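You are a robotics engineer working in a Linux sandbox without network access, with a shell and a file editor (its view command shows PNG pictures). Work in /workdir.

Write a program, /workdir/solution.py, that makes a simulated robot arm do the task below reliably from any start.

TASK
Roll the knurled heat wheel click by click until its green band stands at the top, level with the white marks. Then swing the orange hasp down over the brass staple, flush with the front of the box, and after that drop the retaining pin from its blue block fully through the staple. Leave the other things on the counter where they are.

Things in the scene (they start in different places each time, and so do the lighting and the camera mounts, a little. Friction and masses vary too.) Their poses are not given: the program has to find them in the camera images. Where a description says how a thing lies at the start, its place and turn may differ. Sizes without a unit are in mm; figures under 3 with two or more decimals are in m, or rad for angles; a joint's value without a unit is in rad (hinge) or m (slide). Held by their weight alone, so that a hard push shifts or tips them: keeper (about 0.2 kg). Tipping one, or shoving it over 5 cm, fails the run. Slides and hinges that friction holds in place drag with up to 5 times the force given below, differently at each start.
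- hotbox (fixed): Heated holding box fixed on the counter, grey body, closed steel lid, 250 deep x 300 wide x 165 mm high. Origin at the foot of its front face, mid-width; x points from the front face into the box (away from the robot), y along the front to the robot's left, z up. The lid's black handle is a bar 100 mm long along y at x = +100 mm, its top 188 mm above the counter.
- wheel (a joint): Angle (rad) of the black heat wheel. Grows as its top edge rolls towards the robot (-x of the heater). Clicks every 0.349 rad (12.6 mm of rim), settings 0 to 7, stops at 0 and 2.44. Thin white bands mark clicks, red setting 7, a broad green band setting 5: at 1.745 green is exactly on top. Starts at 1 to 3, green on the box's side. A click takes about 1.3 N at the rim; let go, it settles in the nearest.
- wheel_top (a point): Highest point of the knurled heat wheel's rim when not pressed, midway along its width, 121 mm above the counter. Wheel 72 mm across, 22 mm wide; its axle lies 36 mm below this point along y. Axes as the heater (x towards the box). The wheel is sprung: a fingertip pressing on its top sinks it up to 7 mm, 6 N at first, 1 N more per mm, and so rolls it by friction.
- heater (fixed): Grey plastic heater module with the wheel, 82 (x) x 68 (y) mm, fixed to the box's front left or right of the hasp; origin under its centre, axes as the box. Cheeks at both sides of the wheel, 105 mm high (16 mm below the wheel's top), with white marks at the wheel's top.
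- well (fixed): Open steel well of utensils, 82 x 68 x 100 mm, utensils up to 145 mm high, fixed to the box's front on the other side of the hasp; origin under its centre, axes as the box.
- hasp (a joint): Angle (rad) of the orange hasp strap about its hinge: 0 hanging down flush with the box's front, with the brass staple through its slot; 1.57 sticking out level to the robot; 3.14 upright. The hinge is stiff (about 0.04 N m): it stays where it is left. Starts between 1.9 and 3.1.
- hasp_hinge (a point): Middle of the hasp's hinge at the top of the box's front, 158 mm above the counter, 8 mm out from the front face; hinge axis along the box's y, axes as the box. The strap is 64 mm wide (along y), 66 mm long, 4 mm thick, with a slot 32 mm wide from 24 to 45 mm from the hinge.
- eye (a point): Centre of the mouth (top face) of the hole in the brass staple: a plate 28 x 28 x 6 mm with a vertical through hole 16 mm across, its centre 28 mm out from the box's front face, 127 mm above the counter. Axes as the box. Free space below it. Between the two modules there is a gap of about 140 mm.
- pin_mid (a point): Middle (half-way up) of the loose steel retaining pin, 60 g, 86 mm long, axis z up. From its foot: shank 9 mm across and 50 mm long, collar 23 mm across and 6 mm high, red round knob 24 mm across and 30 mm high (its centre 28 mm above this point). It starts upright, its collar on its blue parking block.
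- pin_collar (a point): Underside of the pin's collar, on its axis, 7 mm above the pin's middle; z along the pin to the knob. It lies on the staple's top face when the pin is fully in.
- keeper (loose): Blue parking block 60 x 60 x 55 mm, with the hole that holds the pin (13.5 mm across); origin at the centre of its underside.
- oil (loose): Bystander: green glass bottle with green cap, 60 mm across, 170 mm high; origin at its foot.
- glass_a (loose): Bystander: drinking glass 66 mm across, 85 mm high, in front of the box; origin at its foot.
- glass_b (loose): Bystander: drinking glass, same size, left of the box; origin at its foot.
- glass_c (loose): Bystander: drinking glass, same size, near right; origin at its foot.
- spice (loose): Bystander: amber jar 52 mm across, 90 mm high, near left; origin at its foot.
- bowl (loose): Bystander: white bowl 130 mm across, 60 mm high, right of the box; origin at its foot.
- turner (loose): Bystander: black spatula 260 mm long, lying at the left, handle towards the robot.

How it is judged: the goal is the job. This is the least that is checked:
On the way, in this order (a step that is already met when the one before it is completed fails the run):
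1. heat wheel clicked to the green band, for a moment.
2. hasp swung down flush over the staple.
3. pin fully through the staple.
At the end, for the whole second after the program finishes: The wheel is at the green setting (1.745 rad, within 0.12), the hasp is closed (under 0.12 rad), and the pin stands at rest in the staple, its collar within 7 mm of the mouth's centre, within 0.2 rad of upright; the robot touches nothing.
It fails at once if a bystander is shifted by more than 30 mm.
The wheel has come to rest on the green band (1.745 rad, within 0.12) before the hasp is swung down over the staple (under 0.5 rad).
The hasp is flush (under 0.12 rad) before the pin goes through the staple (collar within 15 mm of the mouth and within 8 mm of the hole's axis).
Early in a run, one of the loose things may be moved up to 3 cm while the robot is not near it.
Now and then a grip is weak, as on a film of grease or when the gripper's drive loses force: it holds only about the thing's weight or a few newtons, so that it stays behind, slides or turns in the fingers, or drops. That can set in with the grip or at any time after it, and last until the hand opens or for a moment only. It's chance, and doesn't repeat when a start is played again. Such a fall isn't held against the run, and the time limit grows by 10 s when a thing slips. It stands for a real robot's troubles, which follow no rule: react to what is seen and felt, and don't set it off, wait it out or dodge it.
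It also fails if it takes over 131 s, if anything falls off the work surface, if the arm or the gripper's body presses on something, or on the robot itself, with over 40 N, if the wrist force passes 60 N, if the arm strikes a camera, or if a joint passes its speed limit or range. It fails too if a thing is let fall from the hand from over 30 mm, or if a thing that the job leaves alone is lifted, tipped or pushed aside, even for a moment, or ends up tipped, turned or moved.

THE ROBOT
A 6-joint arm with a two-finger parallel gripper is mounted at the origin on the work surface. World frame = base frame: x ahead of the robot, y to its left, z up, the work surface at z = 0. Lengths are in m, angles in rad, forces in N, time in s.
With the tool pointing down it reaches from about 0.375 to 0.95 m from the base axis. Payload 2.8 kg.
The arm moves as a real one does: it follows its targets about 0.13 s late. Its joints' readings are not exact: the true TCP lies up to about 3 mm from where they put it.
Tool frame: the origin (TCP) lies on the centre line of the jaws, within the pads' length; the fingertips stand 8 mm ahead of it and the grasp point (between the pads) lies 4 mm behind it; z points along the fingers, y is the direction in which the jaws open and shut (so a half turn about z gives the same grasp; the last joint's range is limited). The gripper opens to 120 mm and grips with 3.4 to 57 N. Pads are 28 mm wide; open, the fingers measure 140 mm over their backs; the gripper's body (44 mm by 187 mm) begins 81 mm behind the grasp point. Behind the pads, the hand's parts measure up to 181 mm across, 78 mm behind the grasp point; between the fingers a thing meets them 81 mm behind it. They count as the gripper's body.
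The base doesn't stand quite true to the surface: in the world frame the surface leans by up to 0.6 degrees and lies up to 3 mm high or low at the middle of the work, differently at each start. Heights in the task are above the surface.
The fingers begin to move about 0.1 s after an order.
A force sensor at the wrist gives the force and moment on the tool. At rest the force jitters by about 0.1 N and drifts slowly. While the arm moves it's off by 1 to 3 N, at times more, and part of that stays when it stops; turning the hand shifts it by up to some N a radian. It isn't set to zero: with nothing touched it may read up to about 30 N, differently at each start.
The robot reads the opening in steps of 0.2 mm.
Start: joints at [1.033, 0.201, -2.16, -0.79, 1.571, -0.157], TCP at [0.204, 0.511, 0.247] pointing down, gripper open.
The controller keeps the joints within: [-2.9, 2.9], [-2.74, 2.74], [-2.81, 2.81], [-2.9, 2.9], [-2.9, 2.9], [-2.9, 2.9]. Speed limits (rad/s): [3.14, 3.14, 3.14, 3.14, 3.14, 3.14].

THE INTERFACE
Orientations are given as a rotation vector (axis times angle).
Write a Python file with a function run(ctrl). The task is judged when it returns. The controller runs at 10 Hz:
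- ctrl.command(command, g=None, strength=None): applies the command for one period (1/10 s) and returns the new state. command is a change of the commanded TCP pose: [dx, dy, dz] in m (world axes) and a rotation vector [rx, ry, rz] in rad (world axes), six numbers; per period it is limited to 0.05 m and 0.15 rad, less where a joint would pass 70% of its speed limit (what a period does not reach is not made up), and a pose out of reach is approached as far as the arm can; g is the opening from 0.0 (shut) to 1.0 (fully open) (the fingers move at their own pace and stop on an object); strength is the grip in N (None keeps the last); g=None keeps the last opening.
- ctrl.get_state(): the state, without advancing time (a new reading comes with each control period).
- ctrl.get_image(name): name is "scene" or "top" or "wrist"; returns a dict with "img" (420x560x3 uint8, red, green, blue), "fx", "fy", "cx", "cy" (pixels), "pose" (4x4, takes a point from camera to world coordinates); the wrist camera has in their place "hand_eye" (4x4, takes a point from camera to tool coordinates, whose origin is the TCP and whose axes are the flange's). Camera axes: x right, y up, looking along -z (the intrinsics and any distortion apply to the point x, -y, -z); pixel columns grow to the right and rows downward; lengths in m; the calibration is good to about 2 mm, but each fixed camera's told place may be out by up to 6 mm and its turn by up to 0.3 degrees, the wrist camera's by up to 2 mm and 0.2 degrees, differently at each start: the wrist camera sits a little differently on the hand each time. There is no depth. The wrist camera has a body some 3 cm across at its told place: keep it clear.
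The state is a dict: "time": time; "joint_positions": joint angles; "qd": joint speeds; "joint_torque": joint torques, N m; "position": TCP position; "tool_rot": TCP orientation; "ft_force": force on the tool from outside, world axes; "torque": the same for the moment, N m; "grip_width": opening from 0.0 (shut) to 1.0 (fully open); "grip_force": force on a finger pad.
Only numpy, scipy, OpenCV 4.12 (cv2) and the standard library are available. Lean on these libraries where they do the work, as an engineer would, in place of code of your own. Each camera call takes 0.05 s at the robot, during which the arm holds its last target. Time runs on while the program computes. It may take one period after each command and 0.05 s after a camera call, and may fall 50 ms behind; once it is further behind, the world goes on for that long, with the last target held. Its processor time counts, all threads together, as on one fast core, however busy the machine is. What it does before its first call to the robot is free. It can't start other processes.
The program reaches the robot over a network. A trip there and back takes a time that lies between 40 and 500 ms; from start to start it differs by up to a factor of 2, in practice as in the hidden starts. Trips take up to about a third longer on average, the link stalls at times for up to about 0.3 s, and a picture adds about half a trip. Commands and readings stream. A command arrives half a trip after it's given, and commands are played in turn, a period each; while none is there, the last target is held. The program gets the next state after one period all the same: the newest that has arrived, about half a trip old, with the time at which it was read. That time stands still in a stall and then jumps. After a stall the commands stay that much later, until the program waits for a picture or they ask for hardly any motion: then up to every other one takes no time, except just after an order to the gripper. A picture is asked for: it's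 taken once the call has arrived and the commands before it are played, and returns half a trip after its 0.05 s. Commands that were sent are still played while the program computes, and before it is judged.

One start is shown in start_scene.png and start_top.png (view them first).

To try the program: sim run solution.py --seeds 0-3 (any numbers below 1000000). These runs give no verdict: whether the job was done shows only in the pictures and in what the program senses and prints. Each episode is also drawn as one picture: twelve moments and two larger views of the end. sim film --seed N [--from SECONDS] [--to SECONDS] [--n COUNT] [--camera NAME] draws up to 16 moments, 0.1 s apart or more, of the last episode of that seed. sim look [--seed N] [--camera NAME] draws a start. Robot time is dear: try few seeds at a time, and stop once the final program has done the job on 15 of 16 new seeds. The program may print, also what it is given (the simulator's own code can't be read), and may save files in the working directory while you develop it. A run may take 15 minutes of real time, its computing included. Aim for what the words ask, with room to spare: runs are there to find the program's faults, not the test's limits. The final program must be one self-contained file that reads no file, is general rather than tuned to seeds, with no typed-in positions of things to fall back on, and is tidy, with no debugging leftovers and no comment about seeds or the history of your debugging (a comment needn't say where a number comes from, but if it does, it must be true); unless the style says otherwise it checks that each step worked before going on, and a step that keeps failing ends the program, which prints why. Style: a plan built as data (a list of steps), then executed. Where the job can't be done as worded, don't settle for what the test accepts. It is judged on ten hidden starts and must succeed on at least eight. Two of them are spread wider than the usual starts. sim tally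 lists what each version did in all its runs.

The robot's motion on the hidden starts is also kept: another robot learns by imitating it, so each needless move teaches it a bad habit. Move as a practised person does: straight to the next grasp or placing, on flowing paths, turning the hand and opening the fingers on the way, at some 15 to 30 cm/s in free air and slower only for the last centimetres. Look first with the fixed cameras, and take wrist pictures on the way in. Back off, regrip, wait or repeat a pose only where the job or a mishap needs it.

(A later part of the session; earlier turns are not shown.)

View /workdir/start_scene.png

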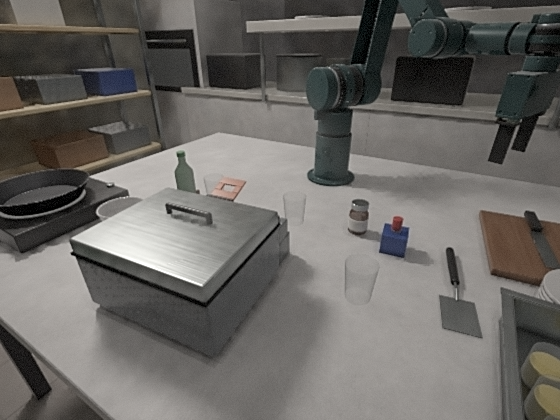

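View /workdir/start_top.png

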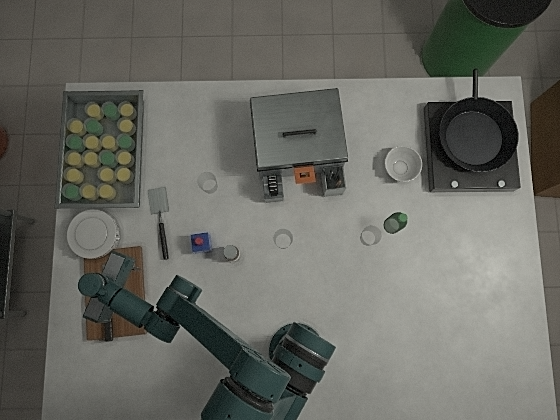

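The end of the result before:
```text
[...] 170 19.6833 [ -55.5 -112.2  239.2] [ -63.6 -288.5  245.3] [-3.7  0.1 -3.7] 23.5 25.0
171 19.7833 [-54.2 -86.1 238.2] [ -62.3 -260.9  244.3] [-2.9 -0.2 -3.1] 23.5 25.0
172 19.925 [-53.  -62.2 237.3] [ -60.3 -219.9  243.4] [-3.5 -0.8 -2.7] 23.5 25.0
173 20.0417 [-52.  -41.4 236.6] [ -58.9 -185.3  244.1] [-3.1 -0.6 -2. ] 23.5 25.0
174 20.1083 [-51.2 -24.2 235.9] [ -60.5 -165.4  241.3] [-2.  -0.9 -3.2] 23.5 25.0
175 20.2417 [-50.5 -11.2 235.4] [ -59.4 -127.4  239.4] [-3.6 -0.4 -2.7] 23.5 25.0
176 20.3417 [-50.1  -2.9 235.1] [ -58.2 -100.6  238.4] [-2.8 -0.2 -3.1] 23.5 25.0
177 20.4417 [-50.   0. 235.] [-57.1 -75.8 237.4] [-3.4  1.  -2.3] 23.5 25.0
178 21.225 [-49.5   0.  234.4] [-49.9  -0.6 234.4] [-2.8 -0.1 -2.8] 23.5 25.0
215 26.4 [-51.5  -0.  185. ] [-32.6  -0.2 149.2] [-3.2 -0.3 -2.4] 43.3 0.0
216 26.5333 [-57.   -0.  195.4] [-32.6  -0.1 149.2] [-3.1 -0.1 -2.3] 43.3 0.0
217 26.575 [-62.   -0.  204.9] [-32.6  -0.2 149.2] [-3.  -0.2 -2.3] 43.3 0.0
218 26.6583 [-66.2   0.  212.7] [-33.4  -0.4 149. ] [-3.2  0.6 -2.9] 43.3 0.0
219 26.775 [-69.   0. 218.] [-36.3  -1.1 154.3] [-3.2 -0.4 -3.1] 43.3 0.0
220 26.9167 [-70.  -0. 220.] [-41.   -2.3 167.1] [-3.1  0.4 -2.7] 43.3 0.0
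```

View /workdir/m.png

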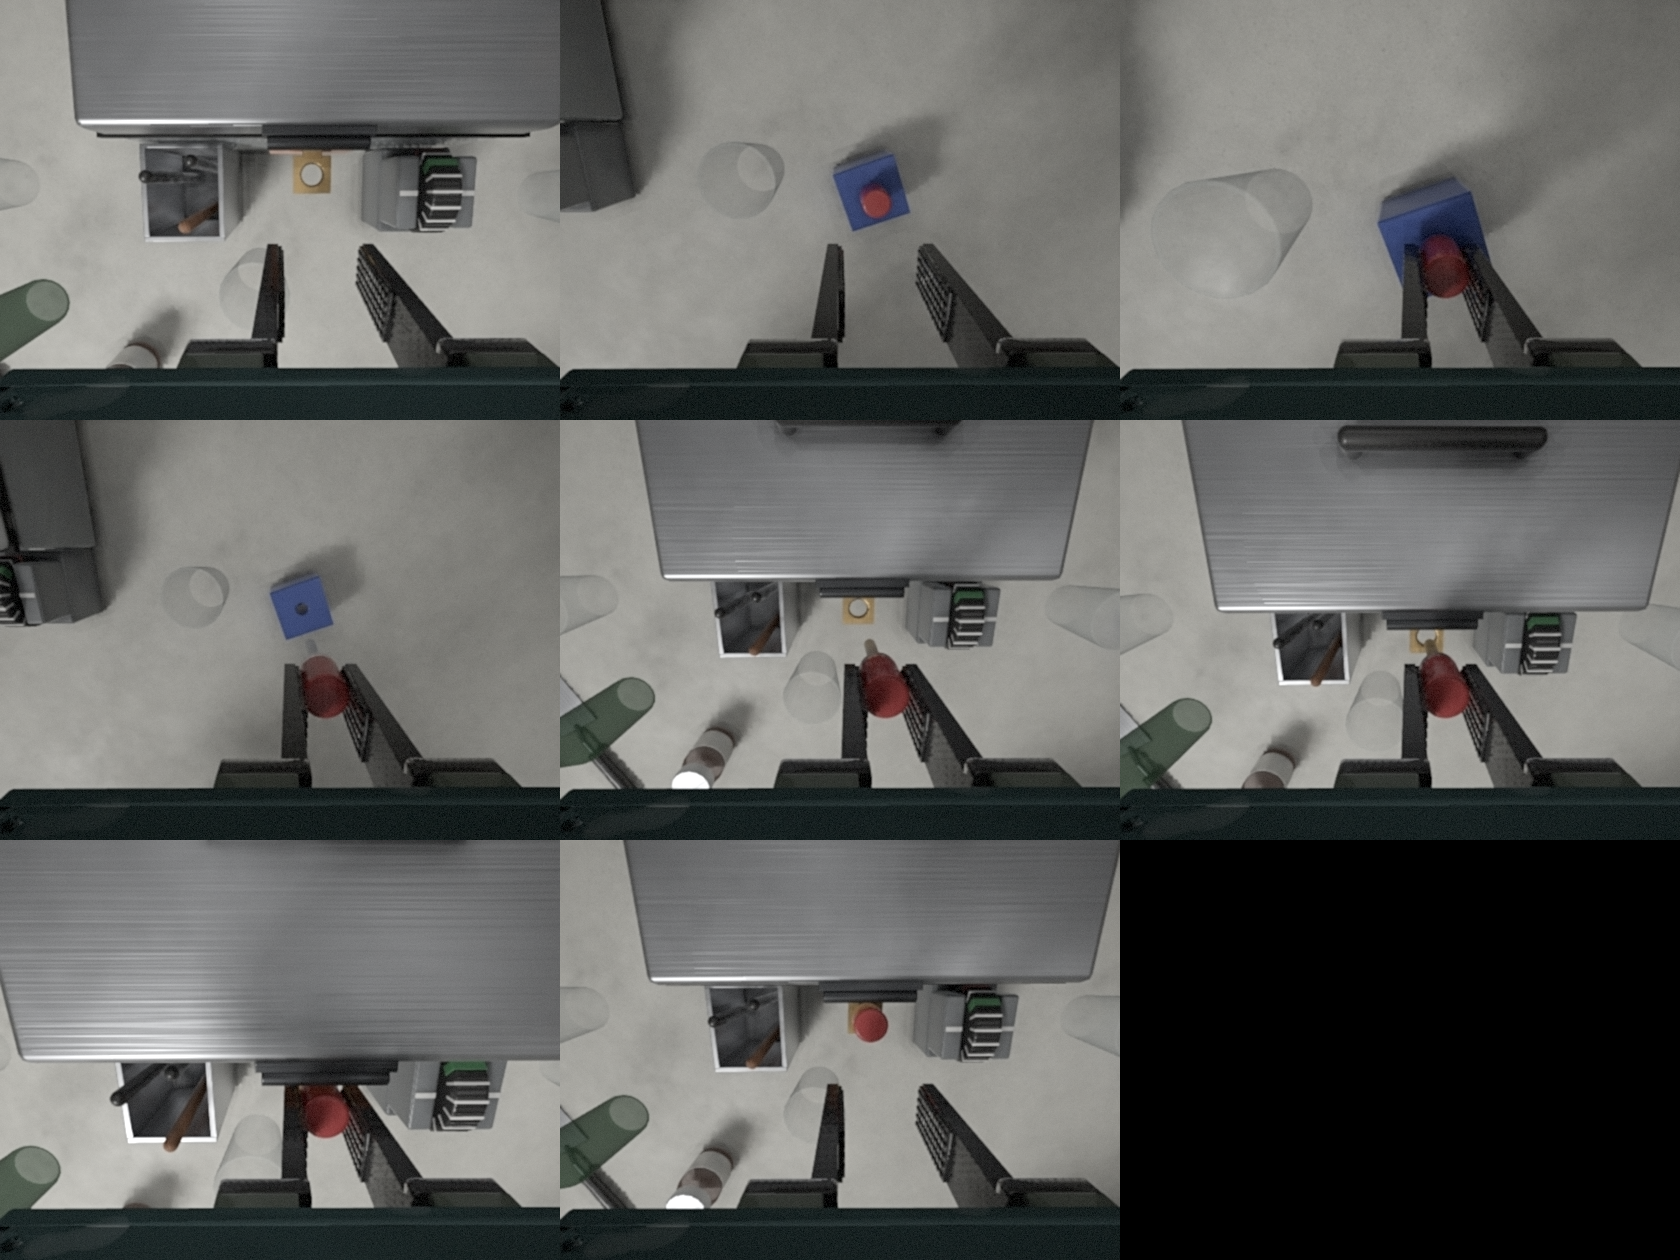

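```bash
cd /workdir; python3 -c "
import pickle,cv2,numpy as np
log,ims=pickle.load(open('d/c.pkl','rb'))
f=lambda i,x,y,w,h,k:cv2.resize(ims[i]['img'][y:y+h,x:x+w,::-1],None,fx=k,fy=k,interpolation=cv2.INTER_CUBIC)
g=lambda a:(255*(a/255)**.7).astype(np.uint8)
cv2.imwrite('m.png',g(np.vstack([np.hstack([f(i,260,165,110,140,5) for i in (3,4,5)]),np.hstack([f(i,260,120,110,140,5) for i in (0,1,7)])])))
print(ims[4]['img'][215:305:3,322])
"; 
```

View /workdir/m.png

```text
[[156 155 149]
 [156 155 149]
 [158 157 151]
 [155 154 148]
 [160 158 153]
 [164 162 156]
 [ 95  86  82]
 [ 89  63  60]
 [ 68  30  29]
 [ 88  48  48]
 [ 81  41  41]
 [ 74  35  35]
 [ 86  48  49]
 [ 96  55  56]
 [ 82  39  39]
 [ 83  40  39]
 [ 68  23  23]
 [ 73  30  30]
 [ 65  21  22]
 [ 70  28  28]
 [ 70  28  28]
 [ 58  16  16]
 [ 71  28  27]
 [ 86  38  38]
 [ 99  44  43]
 [112  51  50]
 [116  53  52]
 [115  67  65]
 [171 156 152]
 [163 161 155]]
```

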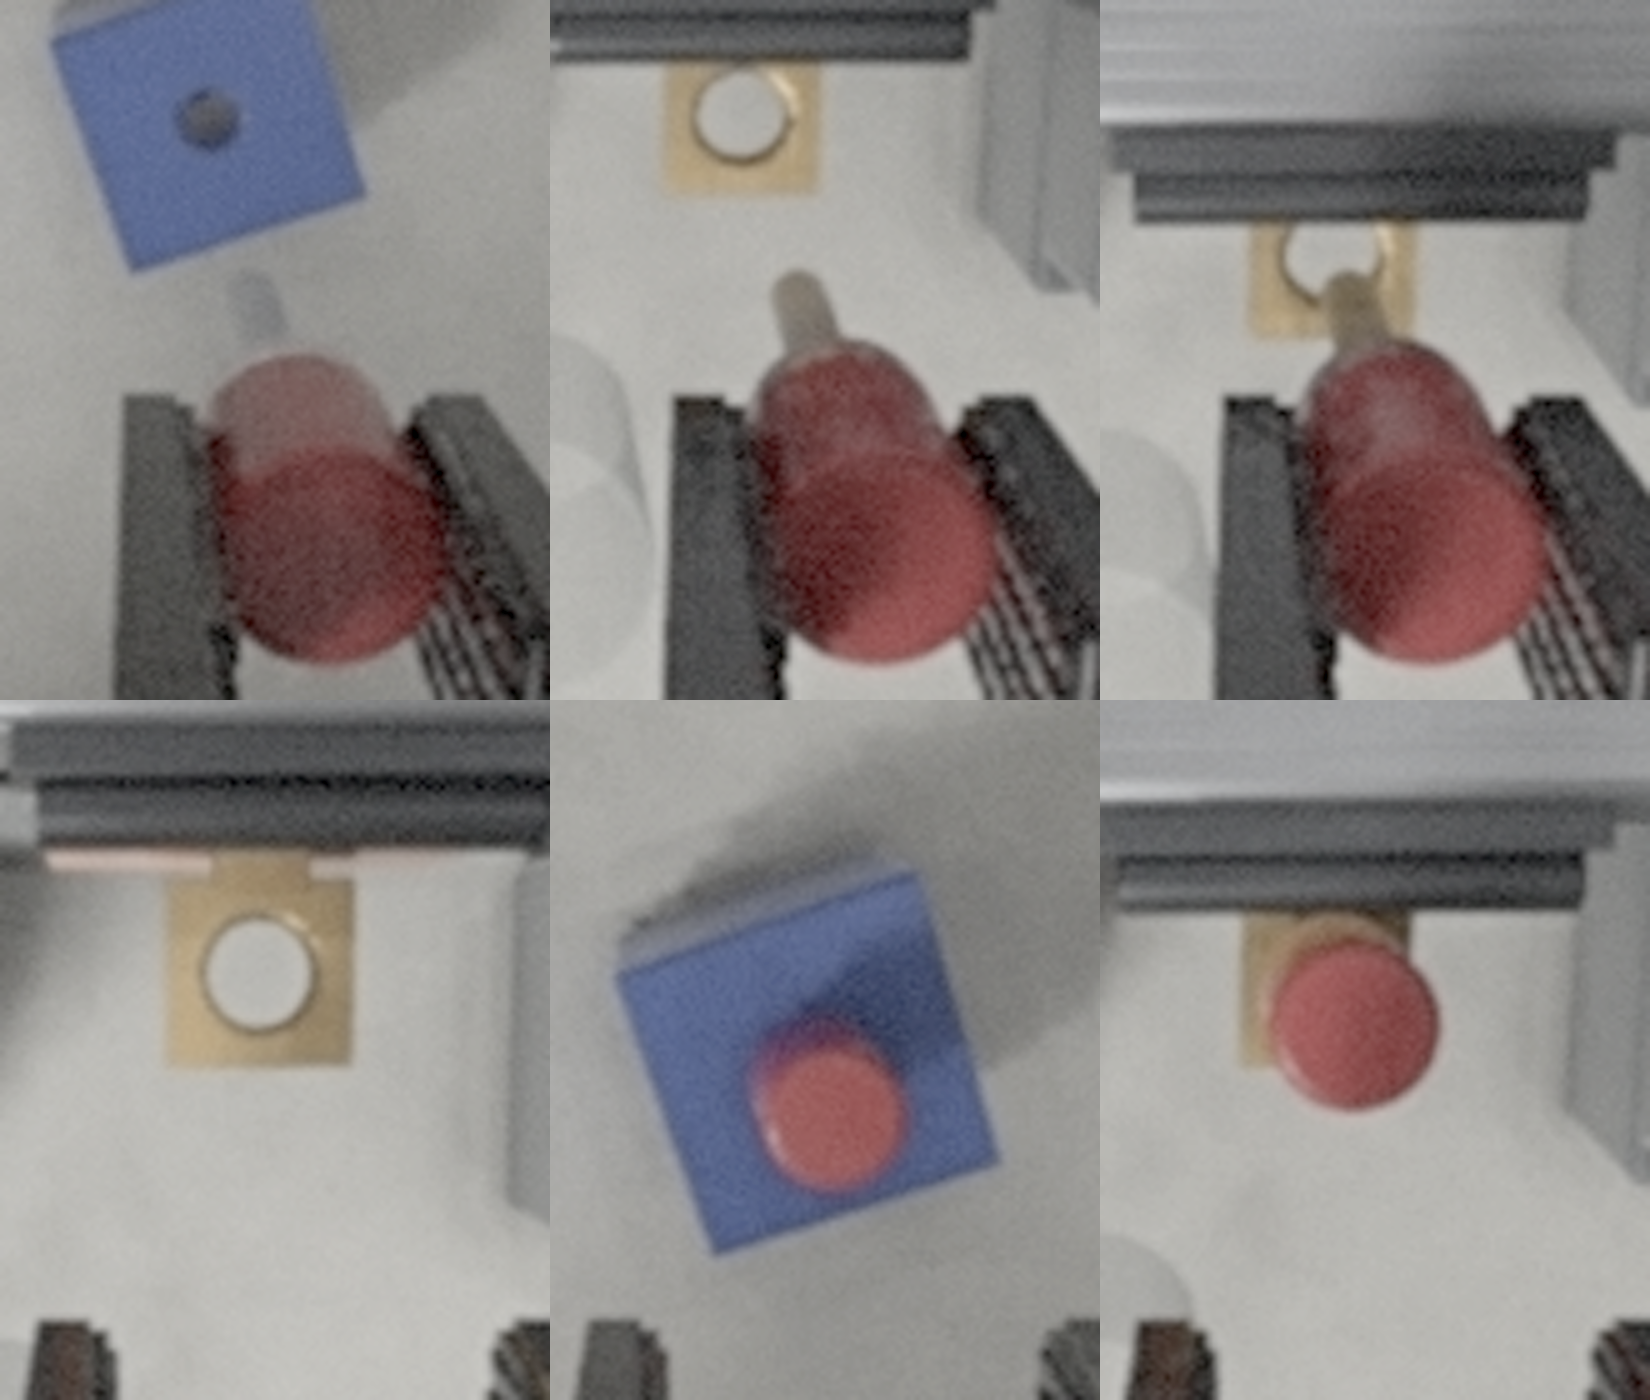

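```bash
cd /workdir; cat > solution.py <<'E'
"""Set the heat wheel to green, close the hasp and drop the retaining pin through the staple.

A hand pose is (x, y, z, yaw, tilt): yaw is the heading of the tool's x axis (the camera's side),
and a positive tilt points the fingers towards that heading. Lengths are in m, angles in rad.
"""
from collections import namedtuple

import cv2
import numpy as np
from scipy.optimize import least_squares, minimize
from scipy.spatial.transform import Rotation
from scipy.special import expit

MM = 1e-3
UP = np.array([0.0, 0.0, 1.0])

# Robot
PERIOD = 0.1
START_POSE = (0.204, 0.511, 0.247, 1.033 + 0.157, 0.0)
FULL_OPENING = 120 * MM
TIP_AHEAD, PAD_HALF = 8 * MM, 14 * MM
BODY_HALF = np.array([22, 94]) * MM
FAST, ACCELERATION = 0.28, 0.6
POSE_METRIC = np.array([1, 1, 1, 0.22, 0.3])  # turns count as this much path per radian
OPENING, GRIP = 42 * MM, 14.0  # the opening straddles both the staple and the pin's knob

# Box, in its own frame
LID_DEPTH, LID_HALF, LID_Z = 250 * MM, 150 * MM, 165 * MM
HANDLE_X, HANDLE_Z = 100 * MM, 183 * MM
WHEEL_X, WHEEL_Y, WHEEL_TOP, WHEEL_R, CHEEK_Z = np.array([-43, 105, 121, 36, 105]) * MM
CLICK, GREEN, RED = 0.349, 5, 7
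HINGE = np.array([-8, 0, 158]) * MM
STRAP_LENGTH, STRAP_HALF, STRAP_SKIN = np.array([66, 32, 2]) * MM
EYE = np.array([-28, 0, 127]) * MM

# Pin, in lengths along its axis from the top of the knob
KNOB_R, KNOB_LENGTH, COLLAR_AT, PIN_LENGTH = np.array([12, 30, 36, 86]) * MM
COLLAR_R, SHANK_R = 11.5 * MM, 4.5 * MM
KEEPER_Z = 55 * MM


class Failure(Exception):
    """The present step did not work; the message says why."""


# ---------------------------------------------------------------- geometry

def heading(yaw):
    return np.array([np.cos(yaw), np.sin(yaw), 0.0])


def hand_rotation(pose):
    return Rotation.from_euler("ZYX", [pose[3], -pose[4], np.pi])


def grid(*axes):
    return np.stack(np.meshgrid(*axes, indexing="ij"), -1).reshape(-1, len(axes))


class Frame:
    """An upright frame: an origin and a turn about the vertical."""

    def __init__(self, origin, yaw):
        self.origin, self.yaw = np.array(origin, float), yaw
        self.axes = Rotation.from_euler("z", yaw).as_matrix()

    def world(self, points):
        return np.asarray(points) @ self.axes.T + self.origin

    def local(self, points):
        return (np.asarray(points) - self.origin) @ self.axes

    def shifted(self, dx=0.0, dy=0.0, dz=0.0, turn=0.0):
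        return Frame(self.world([dx, dy, dz]), self.yaw + turn)

    def pose(self, x, y, z, turn=0.0, tilt=0.0):
        return np.r_[self.world([x, y, z]), self.yaw + turn, tilt]


def segment(a, b, count):
    """Edge samples (point, tangent) along a straight line."""
    a, b = np.asarray(a, float), np.asarray(b, float)
    along = (np.arange(count)[:, None] + 0.5) / count
    return np.stack([a + along * (b - a), np.tile((b - a) / np.linalg.norm(b - a), (count, 1))], 1)


def arc(centre, u, v, radius, angles):
    """Edge samples (point, tangent) on a circle, its angle counted from u towards v."""
    cos, sin = np.cos(angles)[:, None], np.sin(angles)[:, None]
    return np.stack([centre + radius * (cos * u + sin * v), cos * v - sin * u], 1)


# ---------------------------------------------------------------- pictures

class View:
    """A picture with its camera model. For the wrist camera, state tells where the hand was."""

    def __init__(self, shot, state):
        self.rgb = shot["img"].astype(np.float32)
        self.grey = self.rgb.mean(2)
        self.focal = np.array([shot["fx"], shot["fy"]])
        self.centre = np.array([shot["cx"], shot["cy"]])
        self.hand = np.eye(4)
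        self.hand[:3, :3] = Rotation.from_rotvec(state["tool_rot"]).as_matrix()
        self.hand[:3, 3] = state["position"]
        pose = shot["pose"] if "pose" in shot else self.hand @ shot["hand_eye"]
        self.axes, self.place = pose[:3, :3] * [1, -1, -1], pose[:3, 3]

    def project(self, points):
        camera = (np.asarray(points) - self.place) @ self.axes
        return camera[..., :2] / camera[..., 2:] * self.focal + self.centre

    def on_plane(self, pixel, z):
        ray = self.axes @ np.r_[(pixel - self.centre) / self.focal, 1]
        return self.place + ray * (z - self.place[2]) / ray[2]

    def sample(self, image, points):
        return sample(image, self.project(points))

    def plan(self, image, frame, xs, ys, z):
        """The picture redrawn on a level plane of a frame: rows along xs, columns along ys."""
        corners = grid([0, len(ys) - 1], [0, len(xs) - 1])
        seen = self.project(frame.world([[xs[row], ys[col], z] for col, row in corners]))
        warp = cv2.getPerspectiveTransform(np.float32(corners), np.float32(seen))
        return cv2.warpPerspective(image, warp, (len(ys), len(xs)), borderMode=cv2.BORDER_REPLICATE,
                                   flags=cv2.INTER_LINEAR | cv2.WARP_INVERSE_MAP)

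    def tint(self, weights):
        """A colour contrast, relative to brightness."""
        return self.rgb @ np.float32(weights) / (self.grey + 15)

    def mask(self, hues, saturation, value=35):
        hue, sat, val = cv2.split(cv2.cvtColor(cv2.blur(self.rgb, (2, 2)), cv2.COLOR_RGB2HSV))
        return ((hue - hues[0]) % 360 < (hues[1] - hues[0]) % 360) & (sat > saturation) & (val > value)


def sample(image, pixels):
    pixels = np.float32(pixels)
    values = cv2.remap(image, pixels.reshape(-1, pixels.shape[-2], 2), None, cv2.INTER_LINEAR,
                       borderMode=cv2.BORDER_REPLICATE)
    return values.reshape(pixels.shape[:-1] + image.shape[2:])


def blobs(mask, least):
    """(centre, area) of the patches of a mask, largest first."""
    _, _, stats, centres = cv2.connectedComponentsWithStats(mask.astype(np.uint8))
    found = [(c, a) for c, a in zip(centres[1:], stats[1:, cv2.CC_STAT_AREA]) if a >= least]
    return sorted(found, key=lambda blob: -blob[1])


def edge_pixels(view, edges):
    pixels = view.project(edges[:, 0])
    along = view.project(edges[:, 0] + MM * edges[:, 1]) - pixels
    return pixels, along[:, ::-1] * [1, -1] / np.linalg.norm(along, axis=1, keepdims=True)


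def edge_contrast(view, image, edges, offsets):
    """Contrast across each edge sample, at the given offsets in pixels along its normal."""
    pixels, normals = edge_pixels(view, edges)
    at = pixels[:, None] + offsets[:, None] * normals[:, None]
    step = sample(image, at + normals[:, None]) - sample(image, at - normals[:, None])
    return np.linalg.norm(step.reshape(len(edges), len(offsets), -1), axis=2)


def fit_edges(view, image, model, start, spread, reaches=(4, 2.5, 2)):
    """Fit the parameters of model to the image's edges; also returns the share that matched."""
    params = np.array(start, float)
    for reach in reaches:
        offsets = np.arange(-reach, reach + 0.1, 0.25)
        edges = model(params)
        pixels, normals = edge_pixels(view, edges)
        contrast = edge_contrast(view, image, edges, offsets)
        best = offsets[contrast.argmax(1)]
        weight = np.clip(contrast.max(1) / (np.median(contrast.max(1)) + 1e-9), 0, 1)
        weight *= np.abs(best) < reach
        targets = pixels + best[:, None] * normals

        def misfit(p):
            return ((view.project(model(p)[:, 0]) - targets) * normals).sum(1)

        params = least_squares(lambda p: np.r_[weight * misfit(p), 0.5 * (p - start) / spread], params,
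                               loss="soft_l1", f_scale=0.5, x_scale=spread, ftol=1e-4).x
    return params, np.mean((np.abs(misfit(params)) < 1) & (weight > 0.3))


def standardised(values):
    values = values - values.mean(-1, keepdims=True)
    return values / (np.linalg.norm(values, axis=-1, keepdims=True) + 1e-9)


# ---------------------------------------------------------------- finding the box

def find_box(top):
    """The box's frame, from the lid's outline and its dark handle in the top picture."""
    cell = 3 * MM
    span = np.arange(-0.5, 0.5, cell)
    depth, half, handle = (round(length / cell) for length in (LID_DEPTH, LID_HALF, HANDLE_X))
    shade = np.log(top.grey + 10)
    best = (0.0, None)
    for yaw in np.radians(np.arange(-60, 61, 2.5)):
        frame = Frame([0.65, 0, 0], yaw)
        lid = top.plan(shade, frame, span, span, LID_Z)
        across, along = (np.minimum(np.abs(cv2.Sobel(lid, -1, *d)), 1) for d in ((0, 1), (1, 0)))
        across, along = cv2.blur(across, (2 * half, 2)), cv2.blur(along, (2, depth))
        outline = across + np.roll(across, -depth, 0)
        outline += sum(np.roll(along, (-depth // 2, side * half), (0, 1)) for side in (-1, 1))
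        bar = cv2.blur(top.plan(shade, frame, span, span, HANDLE_Z), (30, 3))
        beside = np.minimum.reduce([np.roll(bar, shift, (0, 1))
                                    for shift in ((7, 0), (-7, 0), (0, 34), (0, -34))])
        score = outline ** 2 * np.roll(np.clip(beside - bar, 0, 0.6), -handle, 0)
        row, col = np.unravel_index(score.argmax(), score.shape)
        if score[row, col] > best[0]:
            best = (score[row, col], frame.shifted(span[row], span[col]))
    if best[0] < 0.8:
        raise Failure("the box is not in the top picture")
    return best[1]


def heater_side(top, box):
    """+1 if the wheel, told by its stripes, is on the left of the hasp, else -1."""
    def stripes(side):
        xs, ys = WHEEL_X + np.arange(-30, 31) * MM, side * WHEEL_Y + np.arange(-16, 17) * MM
        patch = cv2.blur(top.plan(top.grey, box, xs, ys, WHEEL_TOP - 4 * MM), (14, 1))
        wave = np.exp(2j * np.pi * xs / (0.96 * CLICK * WHEEL_R)) * np.hanning(len(xs))
        return np.abs(wave @ (patch - patch.mean(0))).max()
    return max((1, -1), key=stripes)


def true_up(view, box, side):
    """Turn the box's frame about the wheel until the lines of the lid's front run along y."""
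    pivot = box.shifted(WHEEL_X, side * WHEEL_Y)
    xs = np.arange(-25, 40, 0.5) * MM - WHEEL_X
    ys = side * (np.arange(-110, 140, 1.5) * MM - WHEEL_Y)
    off_hasp = np.abs(ys + side * WHEEL_Y) > STRAP_HALF + 8 * MM

    def sharpness(turn):
        lid = view.plan(view.grey, pivot.shifted(turn=turn), xs, ys[off_hasp | True], LID_Z)
        return np.sum(np.diff(lid.mean(1)) ** 2)

    turn = max(np.radians(np.arange(-4, 4.1, 0.4)), key=sharpness)
    turn = max(turn + np.radians(np.arange(-0.4, 0.41, 0.05)), key=sharpness)
    return pivot.shifted(turn=turn).shifted(-WHEEL_X, -side * WHEEL_Y)


def wheel_pattern():
    """Points on the rim and the cheeks, from the foot of the wheel, and their shade per setting."""
    angle, across = grid(np.arange(-0.95, 0.96, 0.03), np.array([-9, -4, 4, 9]) * MM).T
    rim = np.c_[WHEEL_R * np.sin(angle), across, WHEEL_TOP - WHEEL_R * (1 - np.cos(angle))]
    cheeks = grid(np.arange(-12, 13) * MM, np.array([-29, -25, -21, 21, 25, 29]) * MM, [CHEEK_Z])
    marks = 0.45 + 0.55 * expit((2 * MM - np.abs(cheeks[:, 0])) / (0.5 * MM))
    shades = []
    for setting in range(RED + 1):
        shade = np.full(len(rim), 0.12)
        for band in range(RED + 1):
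            half, bright = {GREEN: (4.5, 0.25), RED: (1.3, 0.15)}.get(band, (1.3, 0.85))
            off = np.abs(angle - (band - setting) * CLICK) * WHEEL_R / MM
            shade += bright * expit((half - off) / 0.5)
        shades.append(np.r_[shade, marks])
    return np.r_[rim, cheeks], standardised(np.array(shades)), angle


def read_wheel(view, box, side, reach):
    """The box's frame set right on the wheel and its marks, and the wheel's setting."""
    points, shades, angle = wheel_pattern()
    points = box.world(points + [WHEEL_X, side * WHEEL_Y, 0])

    def match(shifts):
        moved = points + (np.c_[shifts, np.zeros(len(shifts))] @ box.axes.T)[:, None]
        return standardised(view.sample(view.grey, moved)) @ shades.T

    shifts = grid(np.arange(-reach, reach, 1.5 * MM), np.arange(-reach, reach, 2 * MM))
    scores = match(shifts)
    at, setting = np.unravel_index(scores.argmax(), scores.shape)
    fit = minimize(lambda s: -match(s[None] * MM)[0, setting], shifts[at] / MM, method="Nelder-Mead",
                   options=dict(xatol=0.1, fatol=1e-3,
                                initial_simplex=shifts[at] / MM + [[0, 0], [1, 0], [0, 1]]))
    if -fit.fun < 0.55:
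        raise Failure("the wheel is not in the wrist picture")
    found = box.shifted(*fit.x * MM)
    green = view.sample(view.tint([-0.5, 1, -0.5]), found.world(box.local(points[:len(angle)])))
    band = np.abs(angle - (GREEN - setting) * CLICK) < 0.08
    if setting == GREEN and green[band].mean() < 0.15:
        raise Failure("the band on top of the wheel is not green")
    return found, int(setting)


def strap_axes(angle):
    """Directions along the strap and out of its front face, in the box's frame."""
    return (np.array([-np.sin(angle), 0, -np.cos(angle)]), np.array([-np.cos(angle), 0, np.sin(angle)]))


def read_hasp(view, box):
    """The hasp's angle: the one at which the strap's rails and end best cover the orange pixels."""
    orange = view.mask((0, 30), 0.13).astype(np.float32) - 0.35
    parts = [((8, 66), (-32, -17)), ((8, 66), (17, 32)), ((45, 66), (-17, 17))]

    def cover(angle):
        along, out = strap_axes(angle)
        drawn = np.zeros(orange.shape, np.uint8)
        for lengths, ys in parts:
            corners = grid(lengths, ys, [-2, 2]) * MM @ np.array([along, [0, 1, 0], out]) + HINGE
            hull = cv2.convexHull(np.int32(view.project(box.world(corners)) * 16))
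            cv2.fillConvexPoly(drawn, hull, 1, shift=4)
        return orange[drawn > 0].sum()

    angle = max(np.arange(0, 3.2, 0.06), key=cover)
    return max(np.clip(angle + np.arange(-0.04, 0.05, 0.02), 0, np.pi), key=cover)


def read_staple(view, box):
    """The box's frame set right on the staple's outline and hole."""
    corners = EYE + np.array([[8, 14, 0], [-14, 14, 0], [-14, -14, 0], [8, -14, 0]]) * MM
    edges = np.concatenate([segment(a, b, 10) for a, b in zip(corners, corners[1:])]
                           + [arc(EYE, *np.eye(3)[:2], 8 * MM, np.linspace(0.7, 5.6, 20))])

    def model(shift):
        return np.stack([box.shifted(*shift).world(edges[:, 0]), edges[:, 1] @ box.axes.T], 1)

    shift, share = fit_edges(view, view.tint([0.5, 0.5, -1]), model, [0, 0], 5 * MM, (5, 3, 2))
    if share < 0.5:
        raise Failure("the staple is not in clear view")
    return box.shifted(*shift)


# ---------------------------------------------------------------- finding the pin

def red_mask(view):
    return view.mask((335, 11), 0.42)


def find_keeper(top, floor):
    """Centre of the top of the blue block, from the top picture."""
    for pixel, _ in blobs(top.mask((205, 250), 0.35), 80):
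        return top.on_plane(pixel, floor + KEEPER_Z)
    raise Failure("the blue block is not in the top picture")


def find_upright_knob(view, guess, reach):
    """Centre of the knob's top face if the pin stands within reach of guess, else None."""
    for pixel, _ in blobs(red_mask(view), 200):
        rough = view.on_plane(pixel, guess[2] - 3 * MM)
        if np.linalg.norm(rough[:2] - guess[:2]) < reach:
            angles = np.linspace(0, 2 * np.pi, 36, endpoint=False)
            top, share = fit_edges(view, view.rgb, lambda p: arc(p, *np.eye(3)[:2], 11.7 * MM, angles),
                                   np.r_[rough[:2], guess[2]], np.array([10, 10, 1]) * MM)
            if share > 0.5:
                return top
    return None


def pin_outline(view, top, down):
    """Edge samples on the pin's silhouette, seen from the knob's end."""
    toward = view.place - top
    near = toward - (toward @ down) * down
    near /= np.linalg.norm(near)
    side = np.cross(down, near)
    foot = top + (PIN_LENGTH - 1.5 * MM) * down
    return np.concatenate(
        [arc(top + MM * down, -near, side, KNOB_R, np.linspace(-1.2, 1.2, 16)),
         arc(top + MM * down, near, side, KNOB_R - 0.5 * MM, np.linspace(-1.0, 1.0, 8)),
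         arc(foot, near, side, SHANK_R - 0.3 * MM, np.linspace(-1.3, 1.3, 10))]
        + [arc(top + COLLAR_AT * down, near, s * side, COLLAR_R, np.linspace(0.5, 1.1, 5)) for s in (-1, 1)]
        + [segment(foot + s * SHANK_R * side, foot + s * SHANK_R * side - 18 * MM * down, 4)
           for s in (-1, 1)])


def read_held_pin(view, expected):
    """The pin in the hand: its knob's top in the tool frame, and its lean towards the tool's x."""
    def model(p):
        down = view.hand[:3, :3] @ [np.sin(p[3]), 0, np.cos(p[3])]
        return pin_outline(view, view.hand[:3, :3] @ p[:3] + view.hand[:3, 3], down)

    def contrast(p):
        return np.minimum(edge_contrast(view, view.rgb, model(p), np.array([-1, 0, 1])).max(1), 40).mean()

    spread = np.array([2 * MM, 2 * MM, 4 * MM, 0.1])
    held, share = fit_edges(view, view.rgb, model, expected, spread)
    if share < 0.7:
        moves = grid(np.arange(-6, 7, 2) * MM, [0], np.arange(-18, 25, 3) * MM, np.arange(-0.3, 0.31, 0.05))
        held, share = fit_edges(view, view.rgb, model, max(expected + moves, key=contrast), spread)
    if share < 0.5:
        raise Failure("the pin cannot be made out in the hand")
    return held


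# ---------------------------------------------------------------- moving

# The pose to pass, the speed on the way to it, how far its corner may be cut, and the opening
# to order as the hand sets out for it.
Way = namedtuple("Way", "pose speed blend opening", defaults=(FAST, 0.0, None))


def trajectory(start, ways):
    """(pose, opening) for each period along a path with rounded corners and limited acceleration."""
    corners = np.array([start] + [way.pose for way in ways]) * POSE_METRIC
    legs = np.diff(corners, axis=0)
    lengths = np.linalg.norm(legs, axis=1) + 1e-9
    path, leg_of = [corners[:1]], [0]
    for i, way in enumerate(ways):
        last = i == len(ways) - 1
        cut = 0 if last else min(way.blend, lengths[i] / 2, lengths[i + 1] / 2)
        enter = corners[i + 1] - cut * legs[i] / lengths[i]
        count = int(np.linalg.norm(enter - path[-1][-1]) / MM) + 2
        path.append(np.linspace(path[-1][-1], enter, count + 1)[1:])
        leg_of += [i] * count
        if cut:
            leave = corners[i + 1] + cut * legs[i + 1] / lengths[i + 1]
            t = np.linspace(0, 1, 21)[1:, None]
            path.append((1 - t) ** 2 * enter + 2 * t * (1 - t) * corners[i + 1] + t ** 2 * leave)
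            leg_of += [i] * 10 + [i + 1] * 10
    path, leg_of = np.concatenate(path), np.array(leg_of)
    distinct = np.r_[True, np.linalg.norm(np.diff(path, axis=0), axis=1) > 1e-7]
    path, leg_of = path[distinct], leg_of[distinct]
    if len(path) < 3:
        return [(ways[-1].pose, ways[-1].opening)]

    steps = np.diff(path, axis=0)
    ds = np.linalg.norm(steps, axis=1)
    bend = np.linalg.norm(np.diff(steps / ds[:, None], axis=0), axis=1) / ((ds[1:] + ds[:-1]) / 2)
    speed = np.array([way.speed for way in ways])[leg_of]
    speed = np.minimum(speed, np.r_[0, np.sqrt(1.5 * ACCELERATION / (bend + 1e-6)), 0])
    for i in range(len(ds)):
        speed[i + 1] = min(speed[i + 1], np.sqrt(speed[i] ** 2 + 2 * ACCELERATION * ds[i]))
    for i in reversed(range(len(ds))):
        speed[i] = min(speed[i], np.sqrt(speed[i + 1] ** 2 + 1.4 * ACCELERATION * ds[i]))
    times = np.r_[0, np.cumsum(2 * ds / (speed[1:] + speed[:-1]))]
    ticks = np.linspace(0, times[-1], int(np.ceil(times[-1] / PERIOD)) + 1)[1:]
    poses = np.column_stack([np.interp(ticks, times, column) for column in path.T]) / POSE_METRIC
    return [(pose, ways[leg].opening) for pose, leg in zip(poses, leg_of[np.searchsorted(times, ticks)])]


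class Arm:
    """Keeps the commanded pose and streams motions to the controller."""

    def __init__(self, ctrl):
        self.ctrl, self.pose, self.state = ctrl, np.array(START_POSE), ctrl.get_state()
        self.opening = None

    @property
    def width(self):
        return self.state["grip_width"] * FULL_OPENING

    def step(self, pose, opening=None):
        turn = (hand_rotation(pose) * hand_rotation(self.pose).inv()).as_rotvec()
        change = np.r_[pose[:3] - self.pose[:3], turn]
        if opening is None or opening == self.opening:
            self.state = self.ctrl.command(change)
        else:
            self.state, self.opening = self.ctrl.command(change, opening / FULL_OPENING, GRIP), opening
        self.pose = np.array(pose)

    def hold(self, periods, opening=None):
        for _ in range(periods):
            self.step(self.pose, opening)

    def move(self, *ways, stop=None):
        """Follow the ways; returns False if stop() ended the motion early."""
        for pose, opening in trajectory(self.pose, ways):
            self.step(pose, opening)
            if stop and stop():
                return False
        return True

    def look(self, camera="wrist"):
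        if camera == "wrist":
            self.hold(2)
        shot = self.ctrl.get_image(camera)
        self.state = self.ctrl.get_state()
        return View(shot, self.state)


# ---------------------------------------------------------------- the job

class Job:
    """What is known of the scene, and the steps that act on it. A step raises Failure if it fails."""

    def __init__(self, ctrl):
        self.arm = Arm(ctrl)
        self.box = self.side = self.keeper = self.setting = self.hasp = self.held = None

    def survey(self):
        top = self.arm.look("top")
        self.box = find_box(top)
        self.side = heater_side(top, self.box)
        self.keeper = find_keeper(top, 0.0)

    # The wheel

    @property
    def wheel_turn(self):
        """At the wheel the hand stands askew, so that its long body clears the raised hasp."""
        return -self.side * np.pi / 4

    def inspect_wheel(self):
        above = self.box.pose(WHEEL_X - 15 * MM, self.side * WHEEL_Y, 250 * MM, self.wheel_turn)
        self.arm.move(Way(above, opening=0.0))
        view = self.arm.look()
        try:
            box, self.setting = read_wheel(view, self.box, self.side, 24 * MM)
        except Failure:
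            self.side = -self.side
            raise
        self.box = true_up(view, box, self.side)
        self.hasp = read_hasp(view, self.box)

    def wheel_pose(self, along, height):
        """The shut fingertips at a height over the rim, their middle this far from the wheel's top."""
        overhang = max(abs(along) - 15 * MM, 0)
        rim = WHEEL_TOP - WHEEL_R + np.sqrt(WHEEL_R ** 2 - overhang ** 2)
        return self.box.pose(WHEEL_X + along, self.side * WHEEL_Y, rim + TIP_AHEAD + height, self.wheel_turn)

    def press_wheel(self, along):
        """Lower the fingertips until the wheel is felt, and take the box's height from that."""
        arm = self.arm
        arm.move(Way(self.wheel_pose(along, 60 * MM), blend=40 * MM, opening=0.0),
                 Way(self.wheel_pose(along, 10 * MM), 0.2), Way(self.wheel_pose(along, 6 * MM), 0.04))
        expected = self.wheel_pose(along, 0)[2]
        unloaded, free = [], expected + 6 * MM
        for _ in range(60):
            z, force = arm.state["position"][2], arm.state["ft_force"][2]
            if z > expected + 7 * MM or not unloaded:
                unloaded.append(force)
            elif force - np.median(unloaded) > 2.8:
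                self.box = self.box.shifted(dz=min(z + 0.4 * MM, free) - expected)
                return
            free = min(free, z)
            if free < expected - 10 * MM:
                break
            # Readings come late: never order more than the wheel's travel past the last free height.
            lower = max(arm.pose[2] - 0.9 * MM, free - 5.5 * MM)
            arm.step(np.r_[arm.pose[:2], lower, arm.pose[3:]])
        arm.move(Way(self.wheel_pose(along, 60 * MM)))
        raise Failure("the wheel was not felt under the fingertips")

    def roll_wheel(self):
        if self.setting != GREEN:
            travel = np.clip(GREEN - self.setting, -2, 4) * CLICK * WHEEL_R
            first = min(travel / 2, 18 * MM)
            self.press_wheel(first)
            stroke = [Way(self.wheel_pose(along, -3.3 * MM), 0.04, 3 * MM)
                      for along in np.linspace(first, first - travel, 7)[1:]]
            ways = stroke[:-1] + [stroke[-1]._replace(blend=0.0),
                                  Way(self.wheel_pose(first - travel, 35 * MM), 0.15, 20 * MM)]
        else:
            ways = []
        beside = self.box.pose(WHEEL_X, self.side * 85 * MM, self.over_hasp())
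        self.arm.move(*ways, Way(beside, opening=OPENING))
        view = self.arm.look()
        box, self.setting = read_wheel(view, self.box, self.side, 8 * MM)
        self.box = true_up(view, box, self.side)
        self.hasp = read_hasp(view, self.box)
        if self.setting != GREEN:
            raise Failure(f"the wheel rests at setting {self.setting}, not at the green band")

    # The hasp

    def over_hasp(self):
        """Height of the TCP at which the fingertips pass over the strap."""
        return max(HINGE[2] - STRAP_LENGTH * np.cos(self.hasp) + TIP_AHEAD + 18 * MM, 215 * MM)

    def hasp_pose(self, angle):
        """Both fingertips on the strap's rails: behind it, then on top of it, then in front of it."""
        along, out = strap_axes(angle)
        tilt = 0.16 * np.clip(1 - angle / 1.5, 0, 1)  # keeps the fingers off the hinge
        edge = PAD_HALF * np.sin(np.clip(2.5 * (angle - np.pi / 2), -np.pi / 2, np.pi / 2))
        tcp = HINGE + 52 * MM * along + STRAP_SKIN * out
        tcp += edge * np.array([np.cos(tilt), 0, np.sin(tilt)])
        tcp += TIP_AHEAD * np.array([-np.sin(tilt), 0, np.cos(tilt)])
        return self.box.pose(*tcp, tilt=tilt)

    def close_hasp(self):
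        first = self.hasp + 0.3
        angles = np.linspace(first, 0.15, int(first / 0.15) + 1)
        entry = self.hasp_pose(first)
        over = np.r_[entry[:2], max(self.box.origin[2] + self.over_hasp(), entry[2]), entry[3:]]
        toward_pin = np.clip(self.box.local(self.keeper)[1], -25 * MM, 25 * MM)
        self.arm.move(*([Way(over, blend=15 * MM)] if first > 1.2 else []),
                      *[Way(self.hasp_pose(angle), 0.13, 10 * MM) for angle in angles],
                      Way(self.hasp_pose(0.0), 0.03))
        self.arm.hold(1)
        self.arm.move(Way(self.box.pose(-60 * MM, 0, 125 * MM, tilt=0.16), blend=20 * MM),
                      Way(self.box.pose(-100 * MM, toward_pin, 195 * MM, tilt=0.16)))
        view = self.arm.look()
        self.hasp = read_hasp(view, self.box)
        if self.hasp < 0.5:
            self.box = read_staple(view, self.box)
            self.hasp = read_hasp(view, self.box)
        if self.hasp > 0.07:
            raise Failure(f"the hasp stands {self.hasp:.2f} rad off the box's front")

    # The pin

    def grasp_turn(self, point):
        """The least turn from the box's heading at which the hand's body clears the box."""
        body = grid(*[np.linspace(-half, half, 9) for half in BODY_HALF], [0])
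        lid = np.array([[HINGE[0] - 6 * MM, -LID_HALF], [LID_DEPTH, LID_HALF]])

        def clearance(turn):
            xy = Frame(self.box.local(point), turn).world(body)[:, :2]
            return np.linalg.norm(xy - np.clip(xy, *lid), axis=1).min()

        turns = sorted(np.radians(np.arange(-90, 91, 10)), key=abs)
        return max(turns, key=lambda turn: min(clearance(turn), 25 * MM))

    def take_pin(self):
        arm = self.arm
        guess = np.r_[self.keeper[:2], self.box.origin[2] + KEEPER_Z + COLLAR_AT]
        pin = Frame(guess, self.box.yaw + self.grasp_turn(guess))
        arm.move(Way(pin.pose(-25 * MM, 0, 100 * MM), opening=OPENING))
        top = find_upright_knob(arm.look(), guess, 60 * MM)
        if top is None:
            raise Failure("the pin does not stand on its block")
        self.keeper = top - COLLAR_AT * UP
        pin = Frame(top, self.box.yaw + self.grasp_turn(top))
        # The knob is held forward of the pads' middle, so that the fingers will clear the hinge.
        self.held = np.array([5 * MM, 0, -16 * MM, 0])
        x, z = -self.held[0], self.held[2]
        arm.move(Way(pin.pose(x, 0, 35 * MM), 0.2, 25 * MM), Way(pin.pose(x, 0, z + 12 * MM), 0.15),
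                 Way(pin.pose(x, 0, z), 0.06))
        arm.hold(1)
        arm.hold(4, opening=0.0)
        self.carry(Way(pin.pose(x, 0, z + 55 * MM), 0.14), Way(pin.pose(x, 0, 165 * MM), blend=50 * MM))

    def carry(self, *ways):
        """Bring the pin before the staple and measure how it sits in the hand."""
        arm = self.arm
        before = self.box.pose(-55 * MM, 0, 240 * MM)
        arm.move(*ways, Way(before), stop=lambda: arm.width < 15 * MM)
        view = arm.look()
        if arm.width < 15 * MM:
            raise Failure("the pin slipped out of the fingers")
        self.box = read_staple(view, self.box)
        self.held = read_held_pin(view, self.held)

    def insert_pose(self, height):
        """The hand's pose for an upright pin whose foot is at a height over the staple's mouth."""
        pose = self.box.pose(*(EYE + (height + PIN_LENGTH) * UP), tilt=-self.held[3])
        pose[:3] -= hand_rotation(pose).apply(self.held[:3])
        return pose

    def insert_pin(self):
        arm = self.arm
        unloaded = arm.state["ft_force"][2]
        seated = COLLAR_AT - PIN_LENGTH + 3 * MM

        def blocked():
            return arm.state["ft_force"][2] - unloaded > 6

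        if not arm.move(Way(self.insert_pose(22 * MM), 0.1, 10 * MM), Way(self.insert_pose(8 * MM), 0.06),
                        Way(self.insert_pose(-6 * MM), 0.03), Way(self.insert_pose(seated), 0.07),
                        stop=blocked):
            self.carry(Way(self.insert_pose(30 * MM), 0.15, 10 * MM))
            raise Failure("the pin met the staple beside the hole")
        arm.hold(1)
        arm.hold(3, opening=OPENING)
        arm.move(Way(self.insert_pose(seated + 40 * MM), 0.2, 20 * MM),
                 Way(self.box.pose(-75 * MM, 0, 220 * MM)))
        view = arm.look()
        home = self.box.world(EYE + COLLAR_AT * UP)
        top = find_upright_knob(view, home, 15 * MM)
        if top is None or np.linalg.norm(top - home) > 6 * MM:
            raise Failure("the pin does not stand in the staple")


# A step that fails sends the plan back to the step named by `retry`, at most `tries` times in all.
Step = namedtuple("Step", "name action tries retry")

PLAN = [
    Step("survey the counter", Job.survey, 2, "survey the counter"),
    Step("inspect the wheel", Job.inspect_wheel, 3, "inspect the wheel"),
    Step("roll the wheel to green", Job.roll_wheel, 4, "roll the wheel to green"),
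    Step("close the hasp", Job.close_hasp, 3, "close the hasp"),
    Step("take the pin", Job.take_pin, 4, "take the pin"),
    Step("insert the pin", Job.insert_pin, 3, "insert the pin"),
]


def run(ctrl):
    cv2.setNumThreads(1)
    job = Job(ctrl)
    names = [step.name for step in PLAN]
    failures = dict.fromkeys(names, 0)
    index = 0
    while index < len(PLAN):
        step = PLAN[index]
        try:
            step.action(job)
        except Failure as why:
            failures[step.name] += 1
            if failures[step.name] >= step.tries:
                print(f"Stopped: could not {step.name}: {why}.")
                return
            print(f"Could not {step.name}: {why}. Trying again.")
            index = names.index(step.retry)
        else:
            index += 1
    print("Done: the wheel is on green, the hasp is shut and the pin stands in the staple.")
E
cat > off.py <<'E'
import pickle,time,numpy as np,cv2
from solution import *
np.set_printoptions(precision=2,suppress=True,linewidth=200)
L=lambda n:[View(i,i['s']) for i in pickle.load(open(f'd/{n}.pkl','rb'))[1]]
a,b,c=L('a'),L('b'),L('c')
ref=Frame([.5356,-.001,0.002],np.radians(-22.3)).shifted(0,.0044)
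sh=lambda f:(ref.local(f.origin)*1000,round(np.degrees(f.yaw-ref.yaw),2))
def T(n,f,*x):
    t=time.time()
    try:r=f(*x)
    except Failure as e:r=None;print(e)
    print(n,'%.2fs'%(time.time()-t),end=' ');return r
box=T('box',find_box,a[0]);print(sh(box),heater_side(a[0],box),ref.local(find_keeper(a[0],0)))
for v in (a[3],b[3],b[8],b[11]):
    f,s=T('wheel',read_wheel,v,Frame(box.origin+[0,0,.002],box.yaw),-1,.024);f=T('true',true_up,v,f,-1);print(sh(f),s,T('hasp',read_hasp,v,f))
for v in (b[11],c[0],c[4],a[9]):
    f=T('st',read_staple,v,ref);print(sh(f),read_hasp(v,f))
for v in (a[10],a[11],c[1]): print(ref.local(T('knob',find_upright_knob,v,ref.world([-.06,-.39,.091]),.06))*1000)
print(ref.local(T('knob',find_upright_knob,c[7],ref.world(EYE+.036*UP),.06))*1000)
for v in c[3:6]: print(T('held',read_held_pin,v,np.array([.005,0,-.016,0]))*1000)
print(T('held',read_held_pin,c[4],np.array([.002,0,-.03,0.15]))*1000)
P=pickle.load(open('d/p0.pkl','rb'))
for k in list(range(1,7))+list(range(9,21)):
    s=dict(P['top']);s['img']=cv2.imread(f'pics/look_{k}.png')[:,:,::-1];v=View(s,P['s'])
    f=find_box(v);print(k,f.origin,round(np.degrees(f.yaw),1),heater_side(v,f),f.local(find_keeper(v,0)))
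E
python3 off.py
```

```text
box 0.26s (array([ 7.34,  5.28, -2.  ]), np.float64(-0.2)) -1 [-0.07 -0.39  0.05]
wheel 0.33s true 0.02s hasp 0.03s (array([ 1.6 , -0.27,  0.  ]), np.float64(0.35)) 3 2.82
wheel 0.07s true 0.02s hasp 0.03s (array([-1.12, -6.53,  0.  ]), np.float64(0.45)) 3 2.82
wheel 0.07s true 0.02s hasp 0.03s (array([ 3.99, -1.03,  0.  ]), np.float64(-2.1)) 5 2.86
wheel 0.03s true 0.01s hasp 0.05s (array([-0.17, -1.42,  0.  ]), np.float64(-0.0)) 5 0.0
st 0.01s (array([0.22, 0.36, 0.  ]), np.float64(0.0)) 0.0
st 0.02s (array([-2.63, -0.74,  0.  ]), np.float64(0.0)) 0.019999999999999997
the staple is not in clear view
st 0.01s 
Traceback (most recent call last):
  File "/workdir/off.py", line 17, in <module>
    f=T('st',read_staple,v,ref);print(sh(f),read_hasp(v,f))
                                      ~~^^^
  File "/workdir/off.py", line 7, in <lambda>
    sh=lambda f:(ref.local(f.origin)*1000,round(np.degrees(f.yaw-ref.yaw),2))
                           ^^^^^^^^
AttributeError: 'NoneType' object has no attribute 'origin'
```

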